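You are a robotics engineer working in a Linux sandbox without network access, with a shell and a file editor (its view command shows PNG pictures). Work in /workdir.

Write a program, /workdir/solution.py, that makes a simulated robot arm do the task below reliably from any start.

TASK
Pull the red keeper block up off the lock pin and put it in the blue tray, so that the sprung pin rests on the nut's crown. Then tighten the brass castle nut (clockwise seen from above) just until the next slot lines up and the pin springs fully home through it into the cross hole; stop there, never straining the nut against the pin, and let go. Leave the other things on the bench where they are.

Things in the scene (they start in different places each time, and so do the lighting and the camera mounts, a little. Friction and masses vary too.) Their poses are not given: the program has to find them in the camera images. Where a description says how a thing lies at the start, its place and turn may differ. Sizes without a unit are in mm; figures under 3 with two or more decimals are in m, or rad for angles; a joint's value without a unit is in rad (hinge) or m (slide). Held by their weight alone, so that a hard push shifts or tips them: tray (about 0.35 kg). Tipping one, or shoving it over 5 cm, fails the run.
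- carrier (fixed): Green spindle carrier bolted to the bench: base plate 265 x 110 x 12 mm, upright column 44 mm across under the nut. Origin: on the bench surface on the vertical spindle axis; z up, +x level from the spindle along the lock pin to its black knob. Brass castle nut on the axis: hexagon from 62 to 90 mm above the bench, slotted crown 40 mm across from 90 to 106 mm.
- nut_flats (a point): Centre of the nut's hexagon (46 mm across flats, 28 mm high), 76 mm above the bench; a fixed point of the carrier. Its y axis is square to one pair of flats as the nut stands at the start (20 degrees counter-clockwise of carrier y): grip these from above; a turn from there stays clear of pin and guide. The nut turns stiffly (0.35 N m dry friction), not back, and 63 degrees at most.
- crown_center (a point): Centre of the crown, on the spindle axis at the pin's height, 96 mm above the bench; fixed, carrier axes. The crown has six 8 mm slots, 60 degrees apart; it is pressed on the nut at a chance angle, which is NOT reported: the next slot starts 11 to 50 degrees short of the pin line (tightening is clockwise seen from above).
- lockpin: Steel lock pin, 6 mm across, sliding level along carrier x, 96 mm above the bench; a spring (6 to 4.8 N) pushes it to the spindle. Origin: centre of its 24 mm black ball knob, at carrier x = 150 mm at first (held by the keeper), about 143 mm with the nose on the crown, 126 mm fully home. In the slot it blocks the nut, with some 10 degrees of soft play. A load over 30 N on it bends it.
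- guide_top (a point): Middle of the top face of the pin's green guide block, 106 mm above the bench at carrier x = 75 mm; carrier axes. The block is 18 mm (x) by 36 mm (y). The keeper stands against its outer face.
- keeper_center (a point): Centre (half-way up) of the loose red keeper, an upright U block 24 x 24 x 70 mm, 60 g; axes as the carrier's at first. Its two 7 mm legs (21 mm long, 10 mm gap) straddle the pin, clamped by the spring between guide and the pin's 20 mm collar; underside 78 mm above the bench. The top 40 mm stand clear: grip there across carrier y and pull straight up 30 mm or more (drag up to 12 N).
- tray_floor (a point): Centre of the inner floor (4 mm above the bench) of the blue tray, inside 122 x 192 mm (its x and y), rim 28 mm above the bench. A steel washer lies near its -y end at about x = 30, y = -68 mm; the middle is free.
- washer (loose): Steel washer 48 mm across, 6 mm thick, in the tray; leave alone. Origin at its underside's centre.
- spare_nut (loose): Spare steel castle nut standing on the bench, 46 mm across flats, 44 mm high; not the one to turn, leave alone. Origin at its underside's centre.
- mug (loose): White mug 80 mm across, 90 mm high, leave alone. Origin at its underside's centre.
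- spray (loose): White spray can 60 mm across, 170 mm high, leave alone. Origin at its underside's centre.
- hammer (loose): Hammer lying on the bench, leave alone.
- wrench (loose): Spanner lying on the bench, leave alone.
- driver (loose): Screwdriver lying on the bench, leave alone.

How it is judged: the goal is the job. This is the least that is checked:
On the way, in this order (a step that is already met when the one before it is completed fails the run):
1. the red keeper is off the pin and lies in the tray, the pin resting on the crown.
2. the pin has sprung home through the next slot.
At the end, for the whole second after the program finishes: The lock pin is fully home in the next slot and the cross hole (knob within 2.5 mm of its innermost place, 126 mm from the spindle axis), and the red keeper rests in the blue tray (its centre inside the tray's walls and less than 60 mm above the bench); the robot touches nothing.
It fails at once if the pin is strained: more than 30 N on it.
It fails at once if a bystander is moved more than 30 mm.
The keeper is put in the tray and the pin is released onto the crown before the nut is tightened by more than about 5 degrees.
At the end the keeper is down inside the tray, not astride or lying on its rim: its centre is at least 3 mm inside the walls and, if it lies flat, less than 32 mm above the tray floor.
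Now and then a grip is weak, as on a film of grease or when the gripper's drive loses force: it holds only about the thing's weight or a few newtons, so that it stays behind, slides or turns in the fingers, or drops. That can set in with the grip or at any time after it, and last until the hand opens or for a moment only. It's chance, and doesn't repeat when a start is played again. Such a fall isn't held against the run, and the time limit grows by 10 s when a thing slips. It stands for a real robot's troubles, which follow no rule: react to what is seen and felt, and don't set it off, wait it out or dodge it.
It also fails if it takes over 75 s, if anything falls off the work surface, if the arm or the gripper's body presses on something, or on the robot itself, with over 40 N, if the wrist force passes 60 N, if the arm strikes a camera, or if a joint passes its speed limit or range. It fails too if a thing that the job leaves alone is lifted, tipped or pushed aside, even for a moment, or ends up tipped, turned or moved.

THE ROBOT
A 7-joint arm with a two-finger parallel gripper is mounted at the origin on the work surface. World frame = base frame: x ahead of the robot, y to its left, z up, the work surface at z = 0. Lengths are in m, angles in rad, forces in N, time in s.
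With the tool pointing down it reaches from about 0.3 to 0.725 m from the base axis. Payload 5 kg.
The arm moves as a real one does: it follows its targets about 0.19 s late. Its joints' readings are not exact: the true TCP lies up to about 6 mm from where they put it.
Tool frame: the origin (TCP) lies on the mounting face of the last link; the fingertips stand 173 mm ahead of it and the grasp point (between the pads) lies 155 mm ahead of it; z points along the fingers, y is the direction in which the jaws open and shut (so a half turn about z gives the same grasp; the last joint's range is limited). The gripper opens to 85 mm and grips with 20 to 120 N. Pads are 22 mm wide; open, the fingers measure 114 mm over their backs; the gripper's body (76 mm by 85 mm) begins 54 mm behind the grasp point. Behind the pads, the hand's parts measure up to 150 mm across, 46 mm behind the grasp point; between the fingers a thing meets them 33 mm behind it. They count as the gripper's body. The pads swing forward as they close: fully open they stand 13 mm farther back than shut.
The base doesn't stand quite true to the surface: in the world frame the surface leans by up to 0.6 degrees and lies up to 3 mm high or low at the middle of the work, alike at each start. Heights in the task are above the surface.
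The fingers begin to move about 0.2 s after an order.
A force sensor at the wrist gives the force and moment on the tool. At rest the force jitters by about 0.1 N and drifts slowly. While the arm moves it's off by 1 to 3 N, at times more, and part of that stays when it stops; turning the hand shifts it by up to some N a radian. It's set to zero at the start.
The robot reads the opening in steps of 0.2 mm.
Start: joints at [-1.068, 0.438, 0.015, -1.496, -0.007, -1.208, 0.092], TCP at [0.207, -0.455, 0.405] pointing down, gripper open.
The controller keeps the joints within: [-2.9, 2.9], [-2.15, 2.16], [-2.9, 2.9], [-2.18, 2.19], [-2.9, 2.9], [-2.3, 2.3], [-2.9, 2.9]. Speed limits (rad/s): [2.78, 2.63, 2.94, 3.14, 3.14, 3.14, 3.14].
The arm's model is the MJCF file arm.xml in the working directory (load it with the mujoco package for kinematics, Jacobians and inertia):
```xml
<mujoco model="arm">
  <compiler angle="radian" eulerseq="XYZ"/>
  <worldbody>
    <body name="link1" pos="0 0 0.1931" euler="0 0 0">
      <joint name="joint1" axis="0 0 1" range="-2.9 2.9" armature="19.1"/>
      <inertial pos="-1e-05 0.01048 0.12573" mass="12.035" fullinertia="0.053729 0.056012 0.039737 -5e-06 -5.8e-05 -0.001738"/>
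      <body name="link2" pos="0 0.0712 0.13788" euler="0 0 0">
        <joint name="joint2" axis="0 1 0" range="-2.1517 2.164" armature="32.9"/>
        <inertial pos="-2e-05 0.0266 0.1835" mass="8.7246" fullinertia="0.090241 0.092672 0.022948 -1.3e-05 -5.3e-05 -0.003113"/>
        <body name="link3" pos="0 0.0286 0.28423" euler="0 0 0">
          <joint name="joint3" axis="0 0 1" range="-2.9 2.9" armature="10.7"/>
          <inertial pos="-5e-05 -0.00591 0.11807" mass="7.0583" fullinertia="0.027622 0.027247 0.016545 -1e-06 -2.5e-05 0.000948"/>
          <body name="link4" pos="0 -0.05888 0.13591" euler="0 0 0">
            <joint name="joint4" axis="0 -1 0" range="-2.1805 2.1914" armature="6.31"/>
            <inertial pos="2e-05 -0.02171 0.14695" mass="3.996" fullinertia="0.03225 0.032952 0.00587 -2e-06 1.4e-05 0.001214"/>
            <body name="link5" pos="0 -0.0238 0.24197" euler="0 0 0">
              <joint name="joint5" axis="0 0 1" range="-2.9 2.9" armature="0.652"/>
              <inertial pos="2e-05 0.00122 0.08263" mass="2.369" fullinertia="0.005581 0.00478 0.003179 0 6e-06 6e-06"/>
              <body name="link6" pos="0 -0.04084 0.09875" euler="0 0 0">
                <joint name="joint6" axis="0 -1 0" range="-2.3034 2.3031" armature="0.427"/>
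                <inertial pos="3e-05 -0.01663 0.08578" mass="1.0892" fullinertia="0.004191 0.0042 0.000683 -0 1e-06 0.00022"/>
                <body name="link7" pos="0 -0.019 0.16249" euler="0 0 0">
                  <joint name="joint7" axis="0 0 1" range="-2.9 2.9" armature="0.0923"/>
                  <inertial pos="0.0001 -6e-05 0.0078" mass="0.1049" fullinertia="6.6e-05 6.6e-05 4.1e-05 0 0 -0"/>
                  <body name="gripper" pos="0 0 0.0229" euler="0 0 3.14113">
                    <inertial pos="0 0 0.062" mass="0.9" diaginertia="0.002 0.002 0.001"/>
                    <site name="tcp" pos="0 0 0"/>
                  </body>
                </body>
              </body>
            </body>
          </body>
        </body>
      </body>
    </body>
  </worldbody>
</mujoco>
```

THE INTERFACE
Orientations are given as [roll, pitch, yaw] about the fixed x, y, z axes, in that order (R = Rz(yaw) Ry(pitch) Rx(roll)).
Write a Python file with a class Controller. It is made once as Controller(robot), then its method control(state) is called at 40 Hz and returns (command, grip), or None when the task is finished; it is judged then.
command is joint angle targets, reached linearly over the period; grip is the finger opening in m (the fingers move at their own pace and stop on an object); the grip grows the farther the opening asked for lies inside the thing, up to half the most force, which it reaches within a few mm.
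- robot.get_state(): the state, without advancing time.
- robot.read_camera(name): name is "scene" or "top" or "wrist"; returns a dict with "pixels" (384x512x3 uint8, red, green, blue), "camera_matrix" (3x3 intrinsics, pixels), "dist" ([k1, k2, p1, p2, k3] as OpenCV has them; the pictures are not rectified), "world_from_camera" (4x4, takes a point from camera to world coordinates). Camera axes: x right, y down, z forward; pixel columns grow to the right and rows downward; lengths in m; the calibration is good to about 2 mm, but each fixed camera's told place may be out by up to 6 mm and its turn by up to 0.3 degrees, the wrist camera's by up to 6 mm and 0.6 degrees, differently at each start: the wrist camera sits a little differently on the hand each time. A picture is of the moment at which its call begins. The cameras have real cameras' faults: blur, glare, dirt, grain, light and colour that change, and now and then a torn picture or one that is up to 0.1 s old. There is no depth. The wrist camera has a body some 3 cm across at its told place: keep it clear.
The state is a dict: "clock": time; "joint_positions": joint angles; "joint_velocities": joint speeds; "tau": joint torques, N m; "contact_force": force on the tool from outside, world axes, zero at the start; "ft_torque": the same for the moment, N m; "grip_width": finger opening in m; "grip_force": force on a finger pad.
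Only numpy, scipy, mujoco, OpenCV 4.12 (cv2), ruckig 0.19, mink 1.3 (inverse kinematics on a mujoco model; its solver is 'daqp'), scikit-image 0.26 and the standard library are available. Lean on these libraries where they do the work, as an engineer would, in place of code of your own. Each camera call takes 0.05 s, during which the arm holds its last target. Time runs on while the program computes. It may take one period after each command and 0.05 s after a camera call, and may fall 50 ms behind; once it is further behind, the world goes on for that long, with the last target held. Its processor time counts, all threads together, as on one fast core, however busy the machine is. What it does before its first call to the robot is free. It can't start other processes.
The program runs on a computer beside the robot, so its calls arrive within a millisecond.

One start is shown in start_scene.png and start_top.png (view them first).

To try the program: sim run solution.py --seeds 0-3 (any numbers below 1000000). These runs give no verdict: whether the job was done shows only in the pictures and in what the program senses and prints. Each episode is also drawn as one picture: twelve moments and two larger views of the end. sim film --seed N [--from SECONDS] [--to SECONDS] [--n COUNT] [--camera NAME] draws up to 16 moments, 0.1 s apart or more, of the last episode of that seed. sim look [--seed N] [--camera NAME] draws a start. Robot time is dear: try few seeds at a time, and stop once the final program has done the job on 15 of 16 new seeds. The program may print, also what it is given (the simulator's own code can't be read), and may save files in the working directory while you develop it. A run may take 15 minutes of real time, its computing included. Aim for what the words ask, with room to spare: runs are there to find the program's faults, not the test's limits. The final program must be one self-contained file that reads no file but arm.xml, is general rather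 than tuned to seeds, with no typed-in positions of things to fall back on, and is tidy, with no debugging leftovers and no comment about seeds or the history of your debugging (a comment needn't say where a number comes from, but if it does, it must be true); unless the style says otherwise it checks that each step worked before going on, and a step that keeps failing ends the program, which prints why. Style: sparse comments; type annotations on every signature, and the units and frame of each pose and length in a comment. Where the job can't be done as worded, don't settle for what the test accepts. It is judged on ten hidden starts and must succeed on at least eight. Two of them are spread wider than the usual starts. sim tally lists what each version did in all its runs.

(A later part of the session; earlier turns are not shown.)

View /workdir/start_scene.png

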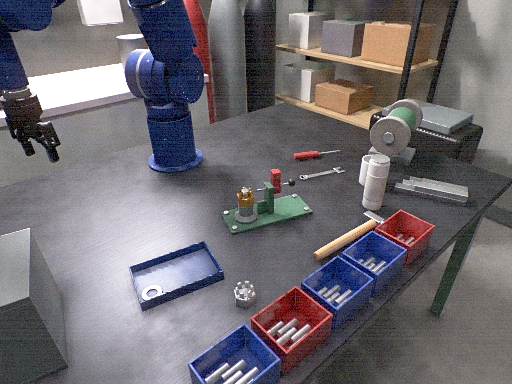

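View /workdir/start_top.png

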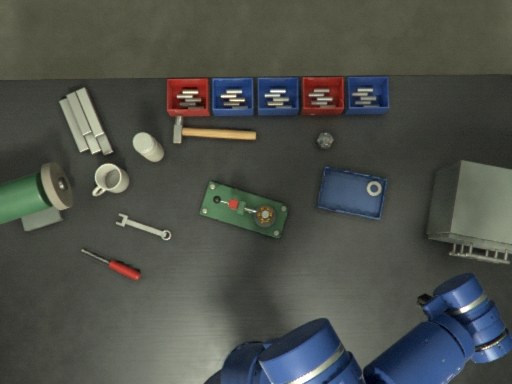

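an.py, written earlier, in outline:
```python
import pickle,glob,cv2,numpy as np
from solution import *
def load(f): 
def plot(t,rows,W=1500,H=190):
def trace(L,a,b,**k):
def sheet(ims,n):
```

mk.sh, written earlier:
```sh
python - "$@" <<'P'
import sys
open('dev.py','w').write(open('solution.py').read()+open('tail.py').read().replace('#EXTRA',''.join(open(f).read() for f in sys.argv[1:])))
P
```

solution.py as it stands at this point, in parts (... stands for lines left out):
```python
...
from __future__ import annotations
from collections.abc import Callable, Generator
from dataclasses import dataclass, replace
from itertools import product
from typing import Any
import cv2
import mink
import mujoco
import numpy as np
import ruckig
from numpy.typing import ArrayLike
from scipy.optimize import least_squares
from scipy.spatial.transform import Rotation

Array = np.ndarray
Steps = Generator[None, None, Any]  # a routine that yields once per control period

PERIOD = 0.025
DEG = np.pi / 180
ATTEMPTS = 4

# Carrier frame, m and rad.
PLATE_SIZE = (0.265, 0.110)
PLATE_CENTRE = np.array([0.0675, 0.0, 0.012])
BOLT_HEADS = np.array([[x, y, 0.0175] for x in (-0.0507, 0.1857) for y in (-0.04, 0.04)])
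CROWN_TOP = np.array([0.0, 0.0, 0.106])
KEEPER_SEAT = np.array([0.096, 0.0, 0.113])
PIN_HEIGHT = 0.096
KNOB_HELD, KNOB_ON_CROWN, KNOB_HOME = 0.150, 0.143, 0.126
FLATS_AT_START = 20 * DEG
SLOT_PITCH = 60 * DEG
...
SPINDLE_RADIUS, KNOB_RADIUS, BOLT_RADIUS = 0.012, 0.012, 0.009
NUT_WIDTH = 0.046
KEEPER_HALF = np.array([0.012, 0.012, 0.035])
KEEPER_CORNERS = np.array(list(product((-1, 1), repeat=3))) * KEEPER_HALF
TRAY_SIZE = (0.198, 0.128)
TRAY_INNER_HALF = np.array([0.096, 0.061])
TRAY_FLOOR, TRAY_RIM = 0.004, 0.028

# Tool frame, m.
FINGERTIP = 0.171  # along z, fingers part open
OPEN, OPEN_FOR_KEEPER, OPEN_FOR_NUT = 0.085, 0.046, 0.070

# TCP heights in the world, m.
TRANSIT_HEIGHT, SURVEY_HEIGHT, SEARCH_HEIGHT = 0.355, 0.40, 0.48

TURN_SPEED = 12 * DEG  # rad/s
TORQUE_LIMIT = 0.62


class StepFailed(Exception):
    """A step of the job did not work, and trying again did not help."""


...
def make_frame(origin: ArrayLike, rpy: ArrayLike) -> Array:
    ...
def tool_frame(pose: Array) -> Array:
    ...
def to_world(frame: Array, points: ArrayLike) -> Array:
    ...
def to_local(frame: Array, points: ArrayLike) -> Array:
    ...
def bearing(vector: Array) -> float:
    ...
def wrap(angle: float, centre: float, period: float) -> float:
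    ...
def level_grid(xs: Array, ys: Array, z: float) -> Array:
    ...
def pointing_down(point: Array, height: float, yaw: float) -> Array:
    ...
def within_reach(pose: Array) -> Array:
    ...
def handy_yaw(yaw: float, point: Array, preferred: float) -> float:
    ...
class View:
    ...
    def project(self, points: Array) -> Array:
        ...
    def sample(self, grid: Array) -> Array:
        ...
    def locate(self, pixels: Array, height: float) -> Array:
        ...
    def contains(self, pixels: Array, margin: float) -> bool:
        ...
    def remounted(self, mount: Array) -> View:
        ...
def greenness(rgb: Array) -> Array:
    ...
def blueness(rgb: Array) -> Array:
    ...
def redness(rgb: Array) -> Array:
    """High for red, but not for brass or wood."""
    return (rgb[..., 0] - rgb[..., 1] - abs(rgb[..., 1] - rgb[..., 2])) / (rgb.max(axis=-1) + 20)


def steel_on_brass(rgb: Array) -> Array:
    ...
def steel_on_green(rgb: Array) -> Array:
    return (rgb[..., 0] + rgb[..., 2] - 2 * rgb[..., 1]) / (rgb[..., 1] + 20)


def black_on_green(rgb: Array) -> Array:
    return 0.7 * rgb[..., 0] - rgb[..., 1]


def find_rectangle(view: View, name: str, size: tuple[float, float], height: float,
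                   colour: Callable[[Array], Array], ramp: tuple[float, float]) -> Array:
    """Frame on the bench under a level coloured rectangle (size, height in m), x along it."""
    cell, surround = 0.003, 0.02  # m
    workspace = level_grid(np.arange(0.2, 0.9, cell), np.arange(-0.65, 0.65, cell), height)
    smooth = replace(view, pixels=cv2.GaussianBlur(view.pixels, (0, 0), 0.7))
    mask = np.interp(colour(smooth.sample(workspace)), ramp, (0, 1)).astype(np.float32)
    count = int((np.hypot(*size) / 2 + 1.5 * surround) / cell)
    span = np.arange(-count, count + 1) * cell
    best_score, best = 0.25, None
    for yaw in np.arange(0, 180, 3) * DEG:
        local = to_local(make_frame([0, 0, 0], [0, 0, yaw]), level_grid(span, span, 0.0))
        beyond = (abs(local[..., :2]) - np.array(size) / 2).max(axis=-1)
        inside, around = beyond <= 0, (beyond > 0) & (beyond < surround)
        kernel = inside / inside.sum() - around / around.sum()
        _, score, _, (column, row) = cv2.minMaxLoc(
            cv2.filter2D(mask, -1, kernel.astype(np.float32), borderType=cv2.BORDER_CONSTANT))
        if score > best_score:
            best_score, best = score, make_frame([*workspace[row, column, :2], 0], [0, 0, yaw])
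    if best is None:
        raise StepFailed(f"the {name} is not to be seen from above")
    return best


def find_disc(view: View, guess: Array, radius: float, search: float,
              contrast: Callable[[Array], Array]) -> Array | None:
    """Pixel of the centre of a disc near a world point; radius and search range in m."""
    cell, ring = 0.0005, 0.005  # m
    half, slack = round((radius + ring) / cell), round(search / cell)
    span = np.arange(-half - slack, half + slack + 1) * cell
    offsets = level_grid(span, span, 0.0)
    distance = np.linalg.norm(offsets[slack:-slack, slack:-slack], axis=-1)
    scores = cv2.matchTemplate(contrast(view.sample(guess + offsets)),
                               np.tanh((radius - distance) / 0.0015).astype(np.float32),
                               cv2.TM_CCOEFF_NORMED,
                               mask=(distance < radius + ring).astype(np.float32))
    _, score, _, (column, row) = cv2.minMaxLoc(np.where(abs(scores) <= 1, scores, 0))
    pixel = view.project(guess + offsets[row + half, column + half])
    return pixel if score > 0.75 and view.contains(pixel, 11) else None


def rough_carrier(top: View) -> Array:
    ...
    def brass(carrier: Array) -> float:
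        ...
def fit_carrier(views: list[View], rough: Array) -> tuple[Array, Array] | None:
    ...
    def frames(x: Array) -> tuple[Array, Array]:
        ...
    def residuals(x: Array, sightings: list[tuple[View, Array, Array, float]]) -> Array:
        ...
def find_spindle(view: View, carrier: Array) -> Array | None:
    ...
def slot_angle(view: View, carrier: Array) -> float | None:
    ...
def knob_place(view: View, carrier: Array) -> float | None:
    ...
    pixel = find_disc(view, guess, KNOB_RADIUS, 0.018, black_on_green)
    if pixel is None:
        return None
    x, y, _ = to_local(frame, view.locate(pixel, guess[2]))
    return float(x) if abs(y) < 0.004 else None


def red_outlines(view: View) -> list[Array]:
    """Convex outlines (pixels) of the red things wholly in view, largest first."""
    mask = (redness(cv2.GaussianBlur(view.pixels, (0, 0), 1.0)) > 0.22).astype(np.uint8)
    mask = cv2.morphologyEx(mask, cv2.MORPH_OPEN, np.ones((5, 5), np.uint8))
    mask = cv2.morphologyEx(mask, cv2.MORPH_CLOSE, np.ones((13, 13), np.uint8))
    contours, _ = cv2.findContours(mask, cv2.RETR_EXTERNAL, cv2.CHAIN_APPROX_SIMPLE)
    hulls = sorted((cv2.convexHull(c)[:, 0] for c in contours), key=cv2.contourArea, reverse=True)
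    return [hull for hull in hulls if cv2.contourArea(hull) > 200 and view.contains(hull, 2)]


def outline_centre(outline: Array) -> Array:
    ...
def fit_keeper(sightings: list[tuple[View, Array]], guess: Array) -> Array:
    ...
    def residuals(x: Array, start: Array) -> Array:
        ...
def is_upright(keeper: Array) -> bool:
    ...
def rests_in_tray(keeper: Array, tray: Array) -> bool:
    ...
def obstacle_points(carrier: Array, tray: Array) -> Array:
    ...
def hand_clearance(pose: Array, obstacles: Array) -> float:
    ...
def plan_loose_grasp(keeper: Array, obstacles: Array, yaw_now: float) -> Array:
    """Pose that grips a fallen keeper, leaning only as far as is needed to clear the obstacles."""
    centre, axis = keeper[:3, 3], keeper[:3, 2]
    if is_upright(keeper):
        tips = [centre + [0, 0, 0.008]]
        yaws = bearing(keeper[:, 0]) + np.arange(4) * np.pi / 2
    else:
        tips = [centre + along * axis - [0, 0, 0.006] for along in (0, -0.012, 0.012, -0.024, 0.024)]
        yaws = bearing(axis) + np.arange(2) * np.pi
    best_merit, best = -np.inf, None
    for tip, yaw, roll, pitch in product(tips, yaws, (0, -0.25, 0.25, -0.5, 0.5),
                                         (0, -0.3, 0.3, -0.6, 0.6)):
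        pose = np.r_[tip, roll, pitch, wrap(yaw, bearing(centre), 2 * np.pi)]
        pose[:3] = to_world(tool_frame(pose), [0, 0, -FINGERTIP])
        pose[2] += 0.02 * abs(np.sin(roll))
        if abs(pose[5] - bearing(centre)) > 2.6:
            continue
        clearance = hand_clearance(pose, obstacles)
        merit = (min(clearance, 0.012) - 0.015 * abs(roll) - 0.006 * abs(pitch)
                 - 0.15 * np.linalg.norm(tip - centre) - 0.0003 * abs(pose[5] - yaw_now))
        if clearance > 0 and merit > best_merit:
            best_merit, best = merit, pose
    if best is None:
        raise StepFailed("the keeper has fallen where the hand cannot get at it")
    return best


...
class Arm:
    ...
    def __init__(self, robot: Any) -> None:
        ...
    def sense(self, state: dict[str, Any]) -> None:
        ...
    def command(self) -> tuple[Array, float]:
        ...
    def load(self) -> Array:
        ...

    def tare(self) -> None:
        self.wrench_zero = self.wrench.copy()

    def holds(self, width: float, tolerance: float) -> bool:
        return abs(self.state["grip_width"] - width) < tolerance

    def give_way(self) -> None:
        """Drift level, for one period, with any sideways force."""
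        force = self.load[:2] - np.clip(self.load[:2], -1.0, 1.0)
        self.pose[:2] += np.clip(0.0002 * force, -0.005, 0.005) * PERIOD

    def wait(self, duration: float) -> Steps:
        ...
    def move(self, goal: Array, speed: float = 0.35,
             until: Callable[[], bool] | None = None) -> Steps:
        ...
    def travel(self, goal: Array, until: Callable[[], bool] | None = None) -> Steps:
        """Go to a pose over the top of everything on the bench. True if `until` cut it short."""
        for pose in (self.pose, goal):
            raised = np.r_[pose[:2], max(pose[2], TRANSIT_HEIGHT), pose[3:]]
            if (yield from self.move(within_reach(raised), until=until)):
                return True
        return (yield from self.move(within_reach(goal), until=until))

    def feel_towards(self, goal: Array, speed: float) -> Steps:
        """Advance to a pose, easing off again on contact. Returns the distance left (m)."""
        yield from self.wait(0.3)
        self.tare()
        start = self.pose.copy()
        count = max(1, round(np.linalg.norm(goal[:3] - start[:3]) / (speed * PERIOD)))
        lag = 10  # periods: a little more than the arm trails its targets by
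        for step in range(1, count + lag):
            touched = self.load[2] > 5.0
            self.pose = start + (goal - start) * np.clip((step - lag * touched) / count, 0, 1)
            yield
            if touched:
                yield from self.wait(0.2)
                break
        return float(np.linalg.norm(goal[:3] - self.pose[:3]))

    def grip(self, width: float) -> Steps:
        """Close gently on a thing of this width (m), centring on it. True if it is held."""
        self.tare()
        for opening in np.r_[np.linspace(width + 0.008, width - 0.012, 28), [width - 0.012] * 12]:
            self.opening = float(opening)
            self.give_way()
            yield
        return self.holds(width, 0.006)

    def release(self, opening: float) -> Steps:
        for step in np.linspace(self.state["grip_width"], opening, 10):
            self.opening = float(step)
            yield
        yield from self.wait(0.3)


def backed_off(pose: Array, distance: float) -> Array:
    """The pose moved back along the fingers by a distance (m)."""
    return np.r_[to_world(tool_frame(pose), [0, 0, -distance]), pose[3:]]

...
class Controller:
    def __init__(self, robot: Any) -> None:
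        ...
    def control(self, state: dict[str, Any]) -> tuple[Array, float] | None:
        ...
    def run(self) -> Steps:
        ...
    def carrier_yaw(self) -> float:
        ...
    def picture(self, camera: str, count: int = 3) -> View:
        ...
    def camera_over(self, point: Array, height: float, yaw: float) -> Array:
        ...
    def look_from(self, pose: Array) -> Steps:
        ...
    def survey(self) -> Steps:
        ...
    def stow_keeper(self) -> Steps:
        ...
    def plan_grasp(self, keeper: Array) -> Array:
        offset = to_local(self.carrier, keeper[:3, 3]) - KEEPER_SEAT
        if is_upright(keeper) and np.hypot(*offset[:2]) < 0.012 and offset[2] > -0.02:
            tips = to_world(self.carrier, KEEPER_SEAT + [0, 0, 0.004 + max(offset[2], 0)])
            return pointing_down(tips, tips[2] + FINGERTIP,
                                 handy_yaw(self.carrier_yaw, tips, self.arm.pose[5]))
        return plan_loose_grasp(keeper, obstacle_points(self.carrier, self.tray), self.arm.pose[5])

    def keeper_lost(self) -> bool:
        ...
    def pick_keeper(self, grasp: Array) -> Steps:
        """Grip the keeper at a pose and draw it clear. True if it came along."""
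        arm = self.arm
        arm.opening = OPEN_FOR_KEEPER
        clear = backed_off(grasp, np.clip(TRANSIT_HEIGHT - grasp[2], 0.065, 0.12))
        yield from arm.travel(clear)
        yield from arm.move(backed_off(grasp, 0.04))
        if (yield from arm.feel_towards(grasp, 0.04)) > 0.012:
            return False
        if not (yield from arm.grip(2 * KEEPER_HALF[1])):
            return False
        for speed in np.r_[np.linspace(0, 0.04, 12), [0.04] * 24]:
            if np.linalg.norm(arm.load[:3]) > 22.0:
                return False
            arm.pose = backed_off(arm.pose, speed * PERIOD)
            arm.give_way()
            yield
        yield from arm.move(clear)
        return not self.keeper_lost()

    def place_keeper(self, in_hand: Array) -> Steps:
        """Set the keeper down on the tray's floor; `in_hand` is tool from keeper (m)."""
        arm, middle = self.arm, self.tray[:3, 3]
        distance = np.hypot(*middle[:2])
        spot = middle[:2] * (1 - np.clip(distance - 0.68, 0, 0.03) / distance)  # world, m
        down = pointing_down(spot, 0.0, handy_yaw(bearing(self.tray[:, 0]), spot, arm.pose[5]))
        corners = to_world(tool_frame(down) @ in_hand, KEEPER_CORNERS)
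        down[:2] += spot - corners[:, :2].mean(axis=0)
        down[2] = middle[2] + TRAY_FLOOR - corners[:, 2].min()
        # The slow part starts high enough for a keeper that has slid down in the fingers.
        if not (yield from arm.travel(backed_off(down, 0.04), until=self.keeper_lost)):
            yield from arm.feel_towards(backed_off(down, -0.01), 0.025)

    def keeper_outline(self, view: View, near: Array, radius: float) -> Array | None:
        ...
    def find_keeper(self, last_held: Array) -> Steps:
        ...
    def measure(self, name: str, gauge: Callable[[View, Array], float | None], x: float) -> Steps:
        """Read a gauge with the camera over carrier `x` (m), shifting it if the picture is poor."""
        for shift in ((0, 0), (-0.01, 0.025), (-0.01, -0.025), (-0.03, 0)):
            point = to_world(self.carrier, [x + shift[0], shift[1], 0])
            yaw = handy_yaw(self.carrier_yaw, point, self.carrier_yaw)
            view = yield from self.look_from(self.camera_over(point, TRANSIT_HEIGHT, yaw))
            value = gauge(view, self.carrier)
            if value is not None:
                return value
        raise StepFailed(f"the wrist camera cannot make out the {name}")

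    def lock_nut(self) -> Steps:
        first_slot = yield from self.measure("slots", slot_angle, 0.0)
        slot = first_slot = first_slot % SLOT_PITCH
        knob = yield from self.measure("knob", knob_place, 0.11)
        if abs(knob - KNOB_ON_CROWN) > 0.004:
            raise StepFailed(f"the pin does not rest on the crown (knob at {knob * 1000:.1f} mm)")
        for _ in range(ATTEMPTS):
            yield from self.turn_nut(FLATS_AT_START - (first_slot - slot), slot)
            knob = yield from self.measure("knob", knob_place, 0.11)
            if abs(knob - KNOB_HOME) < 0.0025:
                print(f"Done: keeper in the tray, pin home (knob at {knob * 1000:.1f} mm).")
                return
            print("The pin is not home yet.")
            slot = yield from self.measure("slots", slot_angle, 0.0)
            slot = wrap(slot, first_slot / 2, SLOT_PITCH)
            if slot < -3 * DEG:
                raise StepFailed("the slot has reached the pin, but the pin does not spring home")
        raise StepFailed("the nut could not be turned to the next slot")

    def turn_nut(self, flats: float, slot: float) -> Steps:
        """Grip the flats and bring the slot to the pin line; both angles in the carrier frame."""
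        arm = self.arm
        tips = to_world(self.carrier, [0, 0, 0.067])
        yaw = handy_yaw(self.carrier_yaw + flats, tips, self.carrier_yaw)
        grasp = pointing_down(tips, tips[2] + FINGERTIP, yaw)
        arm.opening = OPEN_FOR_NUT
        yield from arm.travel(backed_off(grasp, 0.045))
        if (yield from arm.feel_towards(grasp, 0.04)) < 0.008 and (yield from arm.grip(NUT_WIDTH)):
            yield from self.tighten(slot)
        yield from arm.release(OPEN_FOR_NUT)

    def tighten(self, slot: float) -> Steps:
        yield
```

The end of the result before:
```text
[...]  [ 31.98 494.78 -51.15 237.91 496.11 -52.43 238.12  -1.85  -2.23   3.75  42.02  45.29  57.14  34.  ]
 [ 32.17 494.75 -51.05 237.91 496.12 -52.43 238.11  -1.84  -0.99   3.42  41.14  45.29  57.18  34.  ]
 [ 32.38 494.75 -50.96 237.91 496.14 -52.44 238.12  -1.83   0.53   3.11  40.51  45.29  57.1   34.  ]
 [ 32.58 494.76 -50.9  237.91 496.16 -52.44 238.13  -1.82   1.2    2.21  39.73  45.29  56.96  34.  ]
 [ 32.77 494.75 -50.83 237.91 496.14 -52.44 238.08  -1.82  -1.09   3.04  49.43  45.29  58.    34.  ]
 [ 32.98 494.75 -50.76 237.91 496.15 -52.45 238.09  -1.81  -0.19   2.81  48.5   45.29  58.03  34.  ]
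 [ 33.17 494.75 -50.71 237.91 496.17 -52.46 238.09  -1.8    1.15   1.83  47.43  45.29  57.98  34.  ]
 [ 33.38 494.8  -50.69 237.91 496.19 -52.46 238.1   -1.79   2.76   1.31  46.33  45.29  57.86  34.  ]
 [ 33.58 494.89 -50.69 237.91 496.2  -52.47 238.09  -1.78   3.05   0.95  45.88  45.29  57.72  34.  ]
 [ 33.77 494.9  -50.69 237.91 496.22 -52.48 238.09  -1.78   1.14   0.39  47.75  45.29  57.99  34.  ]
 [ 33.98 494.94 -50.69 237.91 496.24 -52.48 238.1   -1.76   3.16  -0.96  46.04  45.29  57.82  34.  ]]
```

```bash
cd /workdir; cat > ed.py <<'E'
s=open('solution.py').read()
def rep(a,b):
    global s
    assert s.count(a)>=1,a
    s=s.replace(a,b)
def span(a,b,new):
    global s
    i=s.index(a);j=s.index(b,i) if b else len(s);s=s[:i]+new+s[j:]
def save(): open('solution.py','w').write(s)
E
python - <<'E'
from ed import *
span('    def give_way','    def wait','''    def give_way(self, axes: int = 3) -> None:
        """Drift for one period with the force along the first `axes` world axes."""
        force = self.load[:axes] - np.clip(self.load[:axes], -2.0, 2.0)
        self.pose[:axes] += np.clip(0.0003 * force, -0.006, 0.006) * PERIOD

''')
span('    def feel_towards','    def release','''    def feel_towards(self, goal: Array, speed: float) -> Steps:
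        """Advance to a pose at `speed` (m/s), easing off on contact. Returns the rest (m)."""
        yield from self.wait(0.25)
        self.tare()
        start = self.pose.copy()
        length = np.linalg.norm(goal[:3] - start[:3])
        for covered in np.arange(0, length + speed * (ARM_LAG + 0.05), speed * PERIOD):
            self.pose = start + (goal - start) * min(covered / length, 1)
            yield
            if self.load[2] > 4.0:
                self.pose = start + (goal - start) * (covered - speed * ARM_LAG - 0.003) / length
                yield from self.wait(0.3)
                break
        return float(np.linalg.norm(goal[:3] - self.pose[:3]))

    def grip(self, width: float) -> Steps:
        """Close gently on a thing of this width (m), centring on it. True if it is held.

        The pads push forward as the grip builds, so the hand is kept creeping up meanwhile.
        """
        self.tare()
        for opening in np.r_[np.linspace(width + 0.012, width + 0.001, 10),
                             np.linspace(width + 0.001, width - 0.004, 60), [width - 0.012] * 10]:
            self.opening = float(opening)
            if opening > width - 0.002:
                self.pose[2] += 0.0015 * PERIOD
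            self.give_way()
            yield
        return self.holds(width, 0.006)

''')
rep("PERIOD = 0.025\n","PERIOD = 0.025\nARM_LAG = 0.2\n")
rep("TORQUE_LIMIT = 0.62","TORQUE_LIMIT = 0.56  # the nut's friction, plus well under half the load that bends the pin")
rep("0.004 + max(offset[2], 0)","0.002 + max(offset[2], 0)")
rep("[0, 0, 0.067]","[0, 0, 0.066]")
rep('''        yield from arm.move(backed_off(grasp, 0.04))
        if (yield from arm.feel_towards(grasp, 0.04)) > 0.012:
            return False
''','''        yield from arm.move(backed_off(grasp, 0.04))
        near_bench = to_world(tool_frame(grasp), [0, 0, FINGERTIP])[2] < 0.07
        if (yield from arm.feel_towards(grasp, 0.015 if near_bench else 0.035)) > 0.012:
            return False
''')
rep("backed_off(down, 0.04), until","backed_off(down, 0.035), until")
rep("backed_off(down, -0.01), 0.025)","backed_off(down, -0.008), 0.009)")
rep("knob_place, 0.11)","knob_place, 0.13)")
rep("((0, 0), (-0.01, 0.025), (-0.01, -0.025), (-0.03, 0))","((0, 0), (0.01, 0.025), (0.01, -0.025), (0.025, 0))")
rep("""    return (rgb[..., 0] - rgb[..., 1] - abs(rgb[..., 1] - rgb[..., 2])) / (rgb.max(axis=-1) + 20)""",
"""    yellow = np.maximum(rgb[..., 1] - rgb[..., 2], 0)
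    return (rgb[..., 0] - rgb[..., 1] - yellow) / (rgb.max(axis=-1) + 20)""")
rep('def red_outlines','''def collar_at_guide(view: View, carrier: Array) -> bool:
    """Whether the pin's steel collar hides the green plate right behind the guide."""
    def green(xs: Array, z: float) -> float:
        grid = level_grid(xs, np.array([-0.007, -0.006, 0.006, 0.007]), z)
        return -float(np.mean(steel_on_green(view.sample(to_world(carrier, grid)))))

    guide = green(np.linspace(0.070, 0.080, 8), CROWN_TOP[2])
    return green(np.linspace(0.086, 0.089, 8), PIN_HEIGHT + 0.002) < 0.5 * guide


def red_outlines''')
span('    def tighten',None,'''    def tighten(self, slot: float) -> Steps:
        """Turn until the slot is all but in line, then by small steps until the pin is home."""
        aligned = self.arm.pose[5] - slot
        for short in np.array([2.0, 0.5, -1.0, -2.5]) * DEG:
            if not (yield from self.twist_to(aligned + short)):
                return
            if collar_at_guide(self.picture("wrist"), self.carrier):
                return

    def twist_to(self, yaw: float) -> Steps:
        """Turn clockwise to a world yaw and settle. False if the nut resists or the grip gives."""
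        arm, speed, settled = self.arm, 0.0, 0.0
        while settled < 0.45:
            if arm.load[5] > TORQUE_LIMIT or not arm.holds(NUT_WIDTH, 0.003):
                arm.pose[5] += speed * ARM_LAG
                return False
            left = max(arm.pose[5] - yaw, 0.0)
            speed = min(TURN_SPEED, 2 * DEG + 1.5 * left, left / PERIOD)
            arm.pose[5] -= speed * PERIOD
            settled += PERIOD * (left < 1e-6)
            arm.give_way()
            yield
        return True
''')
save()
E
python -c "
from an import *
L=load('data/r_1799215884.91.pkl');print([collar_at_guide(v,L['carrier']) for v in L['V'][9:20]])"
sed -i "s/^_wrap('tighten'.*/_wrap('twist_to',lambda s,a,r:(r,s.arm.state['grip_width']))/" tail.py
sh mk.sh; sim run dev.py --seeds 3-5 | tee out.txt; python -c "
from an import *
import re
o=[]
for f in re.findall(r'data/r_\S+',open('out.txt').read()):
  L=load(f);e=[e for e in L['ev'] if e[0]=='twist_to'];o.append(trace(L,e[0][1]-2.3,e[-1][2]+.8,W=650,H=160))
cv2.imwrite('p.png',np.hstack(o))"
```

View /workdir/p.png

```text
[False, False, False, False, True, True, True, True, True, True, True]
seed 3: ran (39.14 s, 1.32 s of it while the program computed)
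  peaks (forces smoothed over 0.04 s; joint_speed as a share of its limit): {'wrist_N': 34.89, 'joint_speed': 0.5}
  printed:
    0.2-7.7 survey F2 T0.02 (array([ 0.5331, -0.113 ,  0.0021]), 94.5, array([ 0.5368, -0.4057]))
    7.7-14.7 pick_keeper F9 T0.01 (True, array([0., 0.]))
    14.7-18.9 place_keeper F15 T0.01 0.2447
    19.5-23.0 find_keeper F2 T0.01 (array([ 0.0002, -0.0004,  0.0554]), array([-0.292 ,  0.0188,  0.055 ]), 0.99)
    23.0-25.2 measure F2 T0.01 ('slots', 21.2)
    25.2-26.8 measure F2 T0.01 ('knob', 144.6)
    32.2-34.9 twist_to F31 T0.42 (True, 0.044953999999999994)
    35.6-37.7 measure F1 T0.01 ('knob', 126.5)
    Done: keeper in the tray, pin home (knob at 126.5 mm).
    data/r_1799216900.57.pkl
seed 4: ran (41.8 s, 1.65 s of it while the program computed)
  peaks (forces smoothed over 0.04 s; joint_speed as a share of its limit): {'wrist_N': 47.44, 'joint_speed': 0.52}
  printed:
    0.2-8.1 survey F4 T0.03 (array([ 0.5819, -0.0968, -0.0017]), 68.8, array([ 0.5911, -0.3848]))
    8.1-15.1 pick_keeper F8 T0.04 (True, array([0., 0.]))
    15.1-22.1 place_keeper F21 T0.01 0.2164
    22.6-26.2 find_keeper F2 T0.01 (array([0.0149, 0.0217, 0.0458]), array([-0.259 , -0.0874,  0.0471]), 1.0)
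    26.2-28.2 measure F1 T0.01 ('slots', 16.7)
    28.2-29.8 measure F2 T0.01 ('knob', 144.0)
    35.2-37.5 twist_to F46 T0.39 (True, 0.045122999999999996)
    38.2-40.4 measure F2 T0.01 ('knob', 126.3)
    Done: keeper in the tray, pin home (knob at 126.3 mm).
    data/r_1799216886.17.pkl
seed 5: stopped at 75.00 s: out of time (75.0 s, 1.78 s of it while the program computed)
  peaks (forces smoothed over 0.04 s; joint_speed as a share of its limit): {'wrist_N': 17.92, 'joint_speed': 0.73}
  printed:
    0.2-8.6 survey F3 T0.08 (array([ 0.5296,  0.0841, -0.0013]), 78.8, array([ 0.8366, -0.0478]))
    8.6-15.6 pick_keeper F12 T0.11 (True, array([0., 0.]))
    15.6-25.8 place_keeper F12 T0.01 0.2134
    26.4-40.8 find_keeper F3 T0.01 (array([0.0043, 0.074 , 0.0329]), array([-0.0799, -0.2534,  0.0324]), -1.0)
    The keeper is not in the tray yet.
    40.8-50.1 pick_keeper F18 T0.03 (True, array([0., 0.]))
    50.1-61.0 place_keeper F12 T0.02 0.2156
seed 3 drawn, picture: /workdir/pics/film_9_3.png
seed 4 drawn, picture: /workdir/pics/film_9_4.png
seed 5 drawn, picture: /workdir/pics/film_9_5.png
3 run
```

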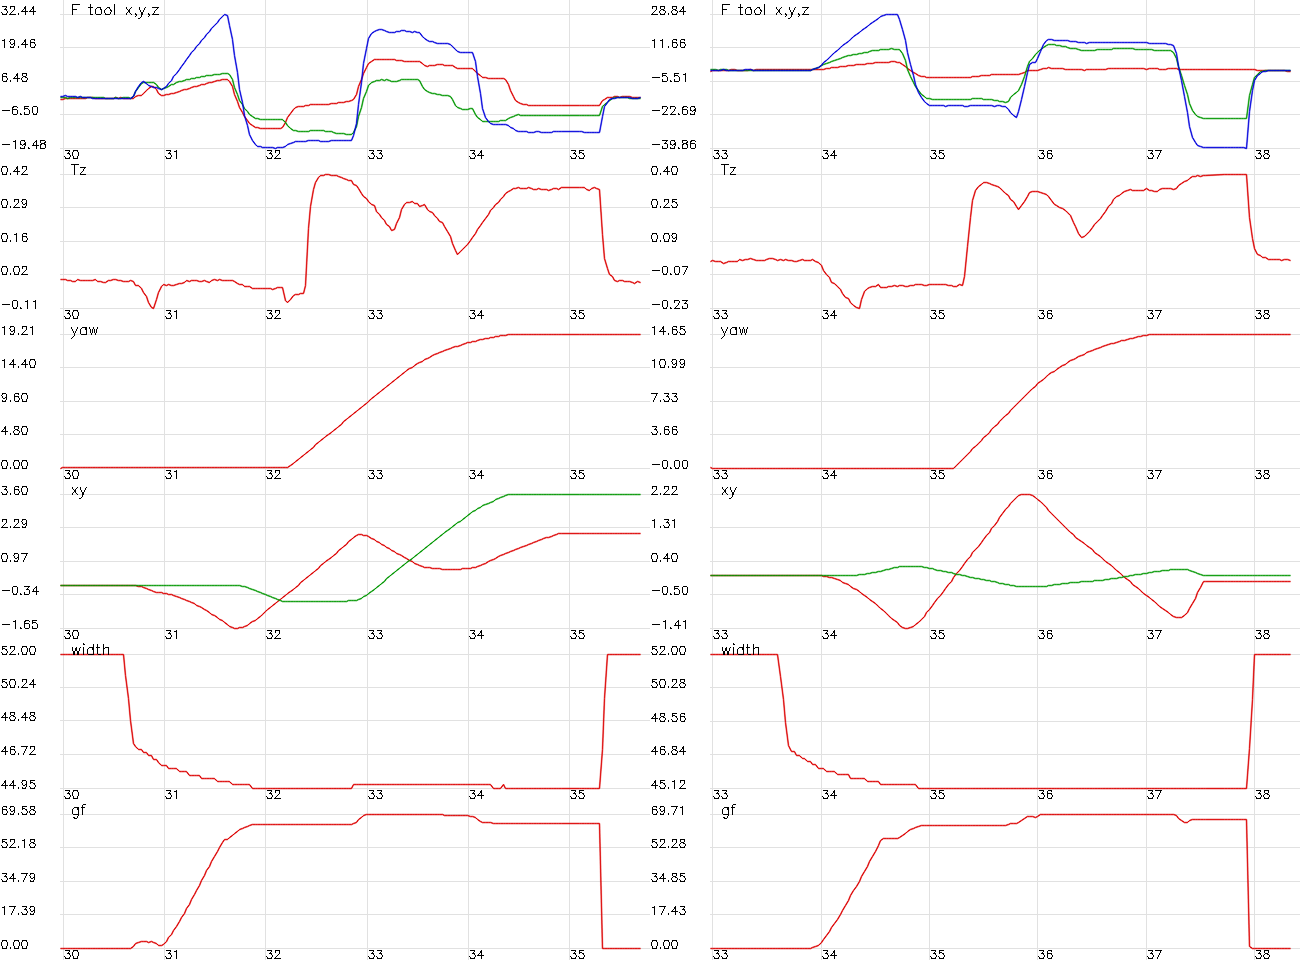

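```bash
cd /workdir; python - <<'E'
from ed import *
span('def find_rectangle','def find_disc','''def find_rectangle(view: View, name: str, size: tuple[float, float], height: float,
                   colour: Callable[[Array], Array], ramp: tuple[float, float]) -> Array:
    """Frame on the bench under a level coloured rectangle (size, height in m), x along it.

    The colour must fill the rectangle and end at all four sides, which a row of bins fails.
    """
    cell, gap, band = 0.003, 2, 7  # m, cells, cells
    span = np.arange(-220, 221) * cell
    smooth = replace(view, pixels=cv2.GaussianBlur(view.pixels, (0, 0), 0.7))
    rgb = smooth.sample(WORKSPACE_CENTRE + level_grid(span, span, height))
    bench = np.median(rgb[150:-150, 150:-150], axis=(0, 1)) + 1
    mask = np.interp(colour(rgb * bench.mean() / bench), ramp, (0, 1)).astype(np.float32)
    length, width = (round(side / cell) | 1 for side in size)
    best_score, best = 0.25, None
    for degrees in range(0, 180, 2):
        turned = cv2.warpAffine(mask, cv2.getRotationMatrix2D((220, 220), degrees, 1), mask.shape)
        ends, sides = cv2.blur(turned, (band, width)), cv2.blur(turned, (length, band))
        around = [np.roll(strip, sign * ((extent + band) // 2 + gap), axis) for sign in (-1, 1)
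                  for strip, extent, axis in ((ends, length, 1), (sides, width, 0))]
        _, score, _, (column, row) = cv2.minMaxLoc(cv2.blur(turned, (length, width))
                                                   - np.max(around, axis=0))
        if score > best_score:
            best_score = score
            best = (make_frame(WORKSPACE_CENTRE, [0, 0, degrees * DEG])
                    @ make_frame([span[column], span[row], 0], [0, 0, 0]))
    if best is None:
        raise StepFailed(f"the {name} is not to be seen from above")
    return best


''')
rep("# TCP heights in the world, m.\n","# World frame, m: the middle of the arm's reach, and heights of the TCP.\nWORKSPACE_CENTRE = np.array([0.51, 0.0, 0.0])\n")
span('    def give_way','    def wait','''    def give_way(self, axes: int = 3) -> None:
        """Drift for one period with a large force along the first `axes` world axes.

        The gain is low because the joints stick, which makes a quick response overshoot.
        """
        force = self.load[:axes] - np.clip(self.load[:axes], -6.0, 6.0)
        self.pose[:axes] += np.clip(0.0001 * force, -0.003, 0.003) * PERIOD

''')
span('    def grip','    def release','''    def grip(self, width: float) -> Steps:
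        """Close on a thing of this width (m). True if it is held.

        The pads push forward as the grip builds, so closing stops at a moderate force.
        """
        self.tare()
        self.opening = width + 0.012
        while self.opening > width - 0.004:
            if self.opening < width and self.state["grip_force"] > 15.0:
                break
            self.opening -= (0.04 if self.opening > width + 0.0015 else 0.0033) * PERIOD
            self.give_way()
            yield
        yield from self.wait(0.25)
        return self.holds(width, 0.006) and self.state["grip_width"] > self.opening + 0.0006

''')
rep('''            arm.pose = backed_off(arm.pose, speed * PERIOD)
            arm.give_way()
            yield
''','''            arm.pose = backed_off(arm.pose, speed * PERIOD)
            arm.opening = max(arm.opening - 0.5 * speed * PERIOD, KEEPER_HALF[1])
            arm.give_way(axes=2)
            yield
''')
rep(''' and self.state["grip_width"] > self.opening + 0.0006''','')
rep("self.holds(width, 0.006)\n\n    def rel","self.holds(width + 0.002, 0.005)\n\n    def rel")
rep("backed_off(down, 0.035), until","backed_off(down, 0.039), until")
rep("-0.008), 0.009)","-0.008), 0.01)")
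save()
E
mkdir -p looks; for s in $(seq 100 139); do f=$(sim look --seed $s --camera top | cut -d' ' -f2); cp $f looks/$s.png; done; for i in 1 2 3 4 5 6 7 8; do cp pics/look_$i.png looks/00$i.png; done
cat > tt.py <<'E'
from an import *
import time
src=open('solution.py').read().replace("    if best is None:\n        raise StepFailed(f\"the {name} is not","    SC.append(best_score)\n    if best is None:\n        raise StepFailed(f\"the {name} is not");SC=[];exec(src)
v0=load('data/r_1799215884.91.pkl')['V'][0];o=[]
for f in sorted(glob.glob('looks/*')):
    im=cv2.imread(f)[...,::-1].copy();v=replace(v0,pixels=im.astype('f'));t=time.process_time()
    c=rough_carrier(v);tr=find_rectangle(v,'tray',TRAY_SIZE,.02,blueness,(.06,.2));t=time.process_time()-t
    q=np.array([[1,1,0],[1,-1,0],[-1,-1,0],[-1,1,0]])
    pt=v.project(to_world(tr,q*[.099,.064,0]+[0,0,.02])).round().astype('int32')
    im2=im.copy();cv2.fillPoly(im2,[pt],(70,70,70))
    try: find_rectangle(replace(v0,pixels=im2.astype('f')),'tray',TRAY_SIZE,.02,blueness,(.06,.2))
    except StepFailed: pass
    cv2.polylines(im,[pt,v.project(to_world(c,q*[.1325,.055,0]+PLATE_CENTRE)).round().astype('int32')],True,(255,255,0))
    cv2.circle(im,tuple(v.project(to_world(c,CROWN_TOP)).round().astype(int)),3,(255,0,255),-1);o.append(im[70:290,130:450])
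    print(f,np.array(SC[-3:]),c[:2,3],round(bearing(c[:,0])/DEG),tr[:2,3],round(bearing(tr[:,0])/DEG),round(t,2))
cv2.imwrite('m.png',sheet(o,6))
E
python tt.py
```

View /workdir/m.png

```text
looks/001.png [0.73 0.91 0.61] [0.57 0.12] 116 [ 0.5  -0.34] 88 1.18
looks/002.png [0.67 0.87 0.56] [ 0.5  -0.06] 70 [ 0.63 -0.35] 88 1.09
looks/003.png [0.74 0.79 0.62] [ 0.56 -0.15] 94 [ 0.56 -0.44] 86 1.38
looks/004.png [0.68 0.9  0.6 ] [ 0.57 -0.12] 68 [ 0.59 -0.41] 88 1.07
looks/005.png [0.72 0.89 0.6 ] [0.54 0.08] 80 [ 0.51 -0.29] 90 1.43
looks/006.png [0.7  0.81 0.53] [0.55 0.06] 84 [ 0.58 -0.4 ] 78 1.24
looks/007.png [0.76 0.82 0.58] [ 0.49 -0.04] 76 [ 0.61 -0.38] 80 1.36
looks/008.png [0.74 0.92 0.58] [0.52 0.09] 104 [ 0.42 -0.23] 82 1.41
looks/100.png [0.7  0.9  0.63] [ 0.6  -0.08] 70 [ 0.47 -0.31] 96 1.3
looks/101.png [0.69 0.8  0.61] [ 0.61 -0.07] 96 [ 0.58 -0.38] 92 1.46
looks/102.png [0.72 0.81 0.55] [ 0.46 -0.11] 82 [ 0.54 -0.31] 100 1.32
looks/103.png [0.76 0.9  0.55] [0.5  0.01] 110 [ 0.47 -0.23] 88 1.04
looks/104.png [0.77 0.8  0.59] [0.58 0.  ] 70 [ 0.55 -0.41] 96 1.4
looks/105.png [0.61 0.85 0.61] [0.6  0.04] 90 [ 0.55 -0.43] 80 1.23
looks/106.png [0.76 0.89 0.61] [ 0.64 -0.04] 90 [ 0.49 -0.31] 108 1.38
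looks/107.png [0.74 0.89 0.59] [0.49 0.  ] 104 [ 0.53 -0.35] 78 1.32
looks/108.png [0.65 0.88 0.6 ] [ 0.5  -0.07] 82 [ 0.46 -0.33] 86 1.42
looks/109.png [0.58 0.9  0.6 ] [ 0.57 -0.09] 82 [ 0.52 -0.38] 96 1.41
looks/110.png [0.74 0.57 0.55] [ 0.54 -0.08] 90 [ 0.9  -0.42] 92 1.3
looks/111.png [0.77 0.89 0.59] [ 0.5  -0.01] 100 [ 0.57 -0.38] 80 1.38
looks/112.png [0.7  0.84 0.57] [ 0.47 -0.1 ] 66 [ 0.68 -0.25] 102 1.19
looks/113.png [0.75 0.89 0.56] [0.62 0.  ] 98 [ 0.47 -0.41] 86 1.15
looks/114.png [0.75 0.81 0.6 ] [ 0.47 -0.03] 100 [ 0.39 -0.34] 92 1.43
looks/115.png [0.37 0.82 0.61] [0.57 0.01] 108 [ 0.6  -0.39] 88 1.28
looks/116.png [0.44 0.76 0.6 ] [0.59 0.06] 116 [ 0.5  -0.42] 106 1.31
looks/117.png [0.72 0.9  0.55] [ 0.52 -0.04] 84 [ 0.61 -0.29] 78 1.17
looks/118.png [0.67 0.84 0.62] [0.54 0.06] 78 [ 0.62 -0.42] 98 1.11
looks/119.png [0.66 0.85 0.62] [ 0.6  -0.12] 74 [ 0.49 -0.39] 84 1.11
looks/120.png [0.55 0.88 0.57] [ 0.48 -0.18] 100 [ 0.5  -0.42] 86 1.11
looks/121.png [0.76 0.87 0.59] [0.47 0.04] 96 [ 0.42 -0.32] 104 1.06
looks/122.png [0.75 0.9  0.56] [ 0.56 -0.14] 78 [ 0.52 -0.36] 98 1.13
looks/123.png [0.68 0.89 0.56] [ 0.47 -0.07] 74 [ 0.46 -0.37] 102 1.11
looks/124.png [0.75 0.87 0.61] [0.5  0.02] 104 [ 0.56 -0.28] 104 1.21
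looks/125.png [0.43 0.85 0.6 ] [0.6 0. ] 74 [ 0.64 -0.28] 84 1.17
looks/126.png [0.75 0.9  0.56] [0.59 0.05] 116 [ 0.54 -0.41] 80 1.24
looks/127.png [0.38 0.72 0.47] [ 0.57 -0.13] 112 [ 0.4  -0.23] 104 1.44
looks/128.png [0.72 0.88 0.56] [ 0.51 -0.07] 86 [ 0.48 -0.41] 98 1.32
looks/129.png [0.66 0.88 0.56] [ 0.61 -0.02] 112 [ 0.61 -0.44] 80 1.25
looks/130.png [0.71 0.9  0.59] [ 0.52 -0.04] 86 [ 0.48 -0.34] 94 1.32
looks/131.png [0.73 0.84 0.55] [0.47 0.05] 72 [ 0.62 -0.38] 100 1.31
looks/132.png [0.72 0.9  0.61] [0.5  0.04] 112 [ 0.5  -0.29] 84 1.35
looks/133.png [0.74 0.84 0.62] [ 0.62 -0.09] 96 [ 0.59 -0.4 ] 84 1.38
looks/134.png [0.52 0.58 0.48] [ 0.67 -0.1 ] 102 [ 0.9  -0.38] 92 1.29
looks/135.png [0.74 0.83 0.64] [ 0.56 -0.17] 116 [ 0.55 -0.41] 78 1.21
looks/136.png [0.77 0.86 0.53] [ 0.5  -0.08] 84 [ 0.52 -0.4 ] 80 0.93
looks/137.png [0.75 0.86 0.62] [ 0.5  -0.21] 100 [ 0.56 -0.44] 102 1.01
looks/138.png [0.77 0.87 0.6 ] [ 0.5  -0.02] 116 [ 0.64 -0.36] 84 1.01
looks/139.png [0.75 0.92 0.57] [ 0.46 -0.09] 68 [ 0.49 -0.33] 80 1.19
```

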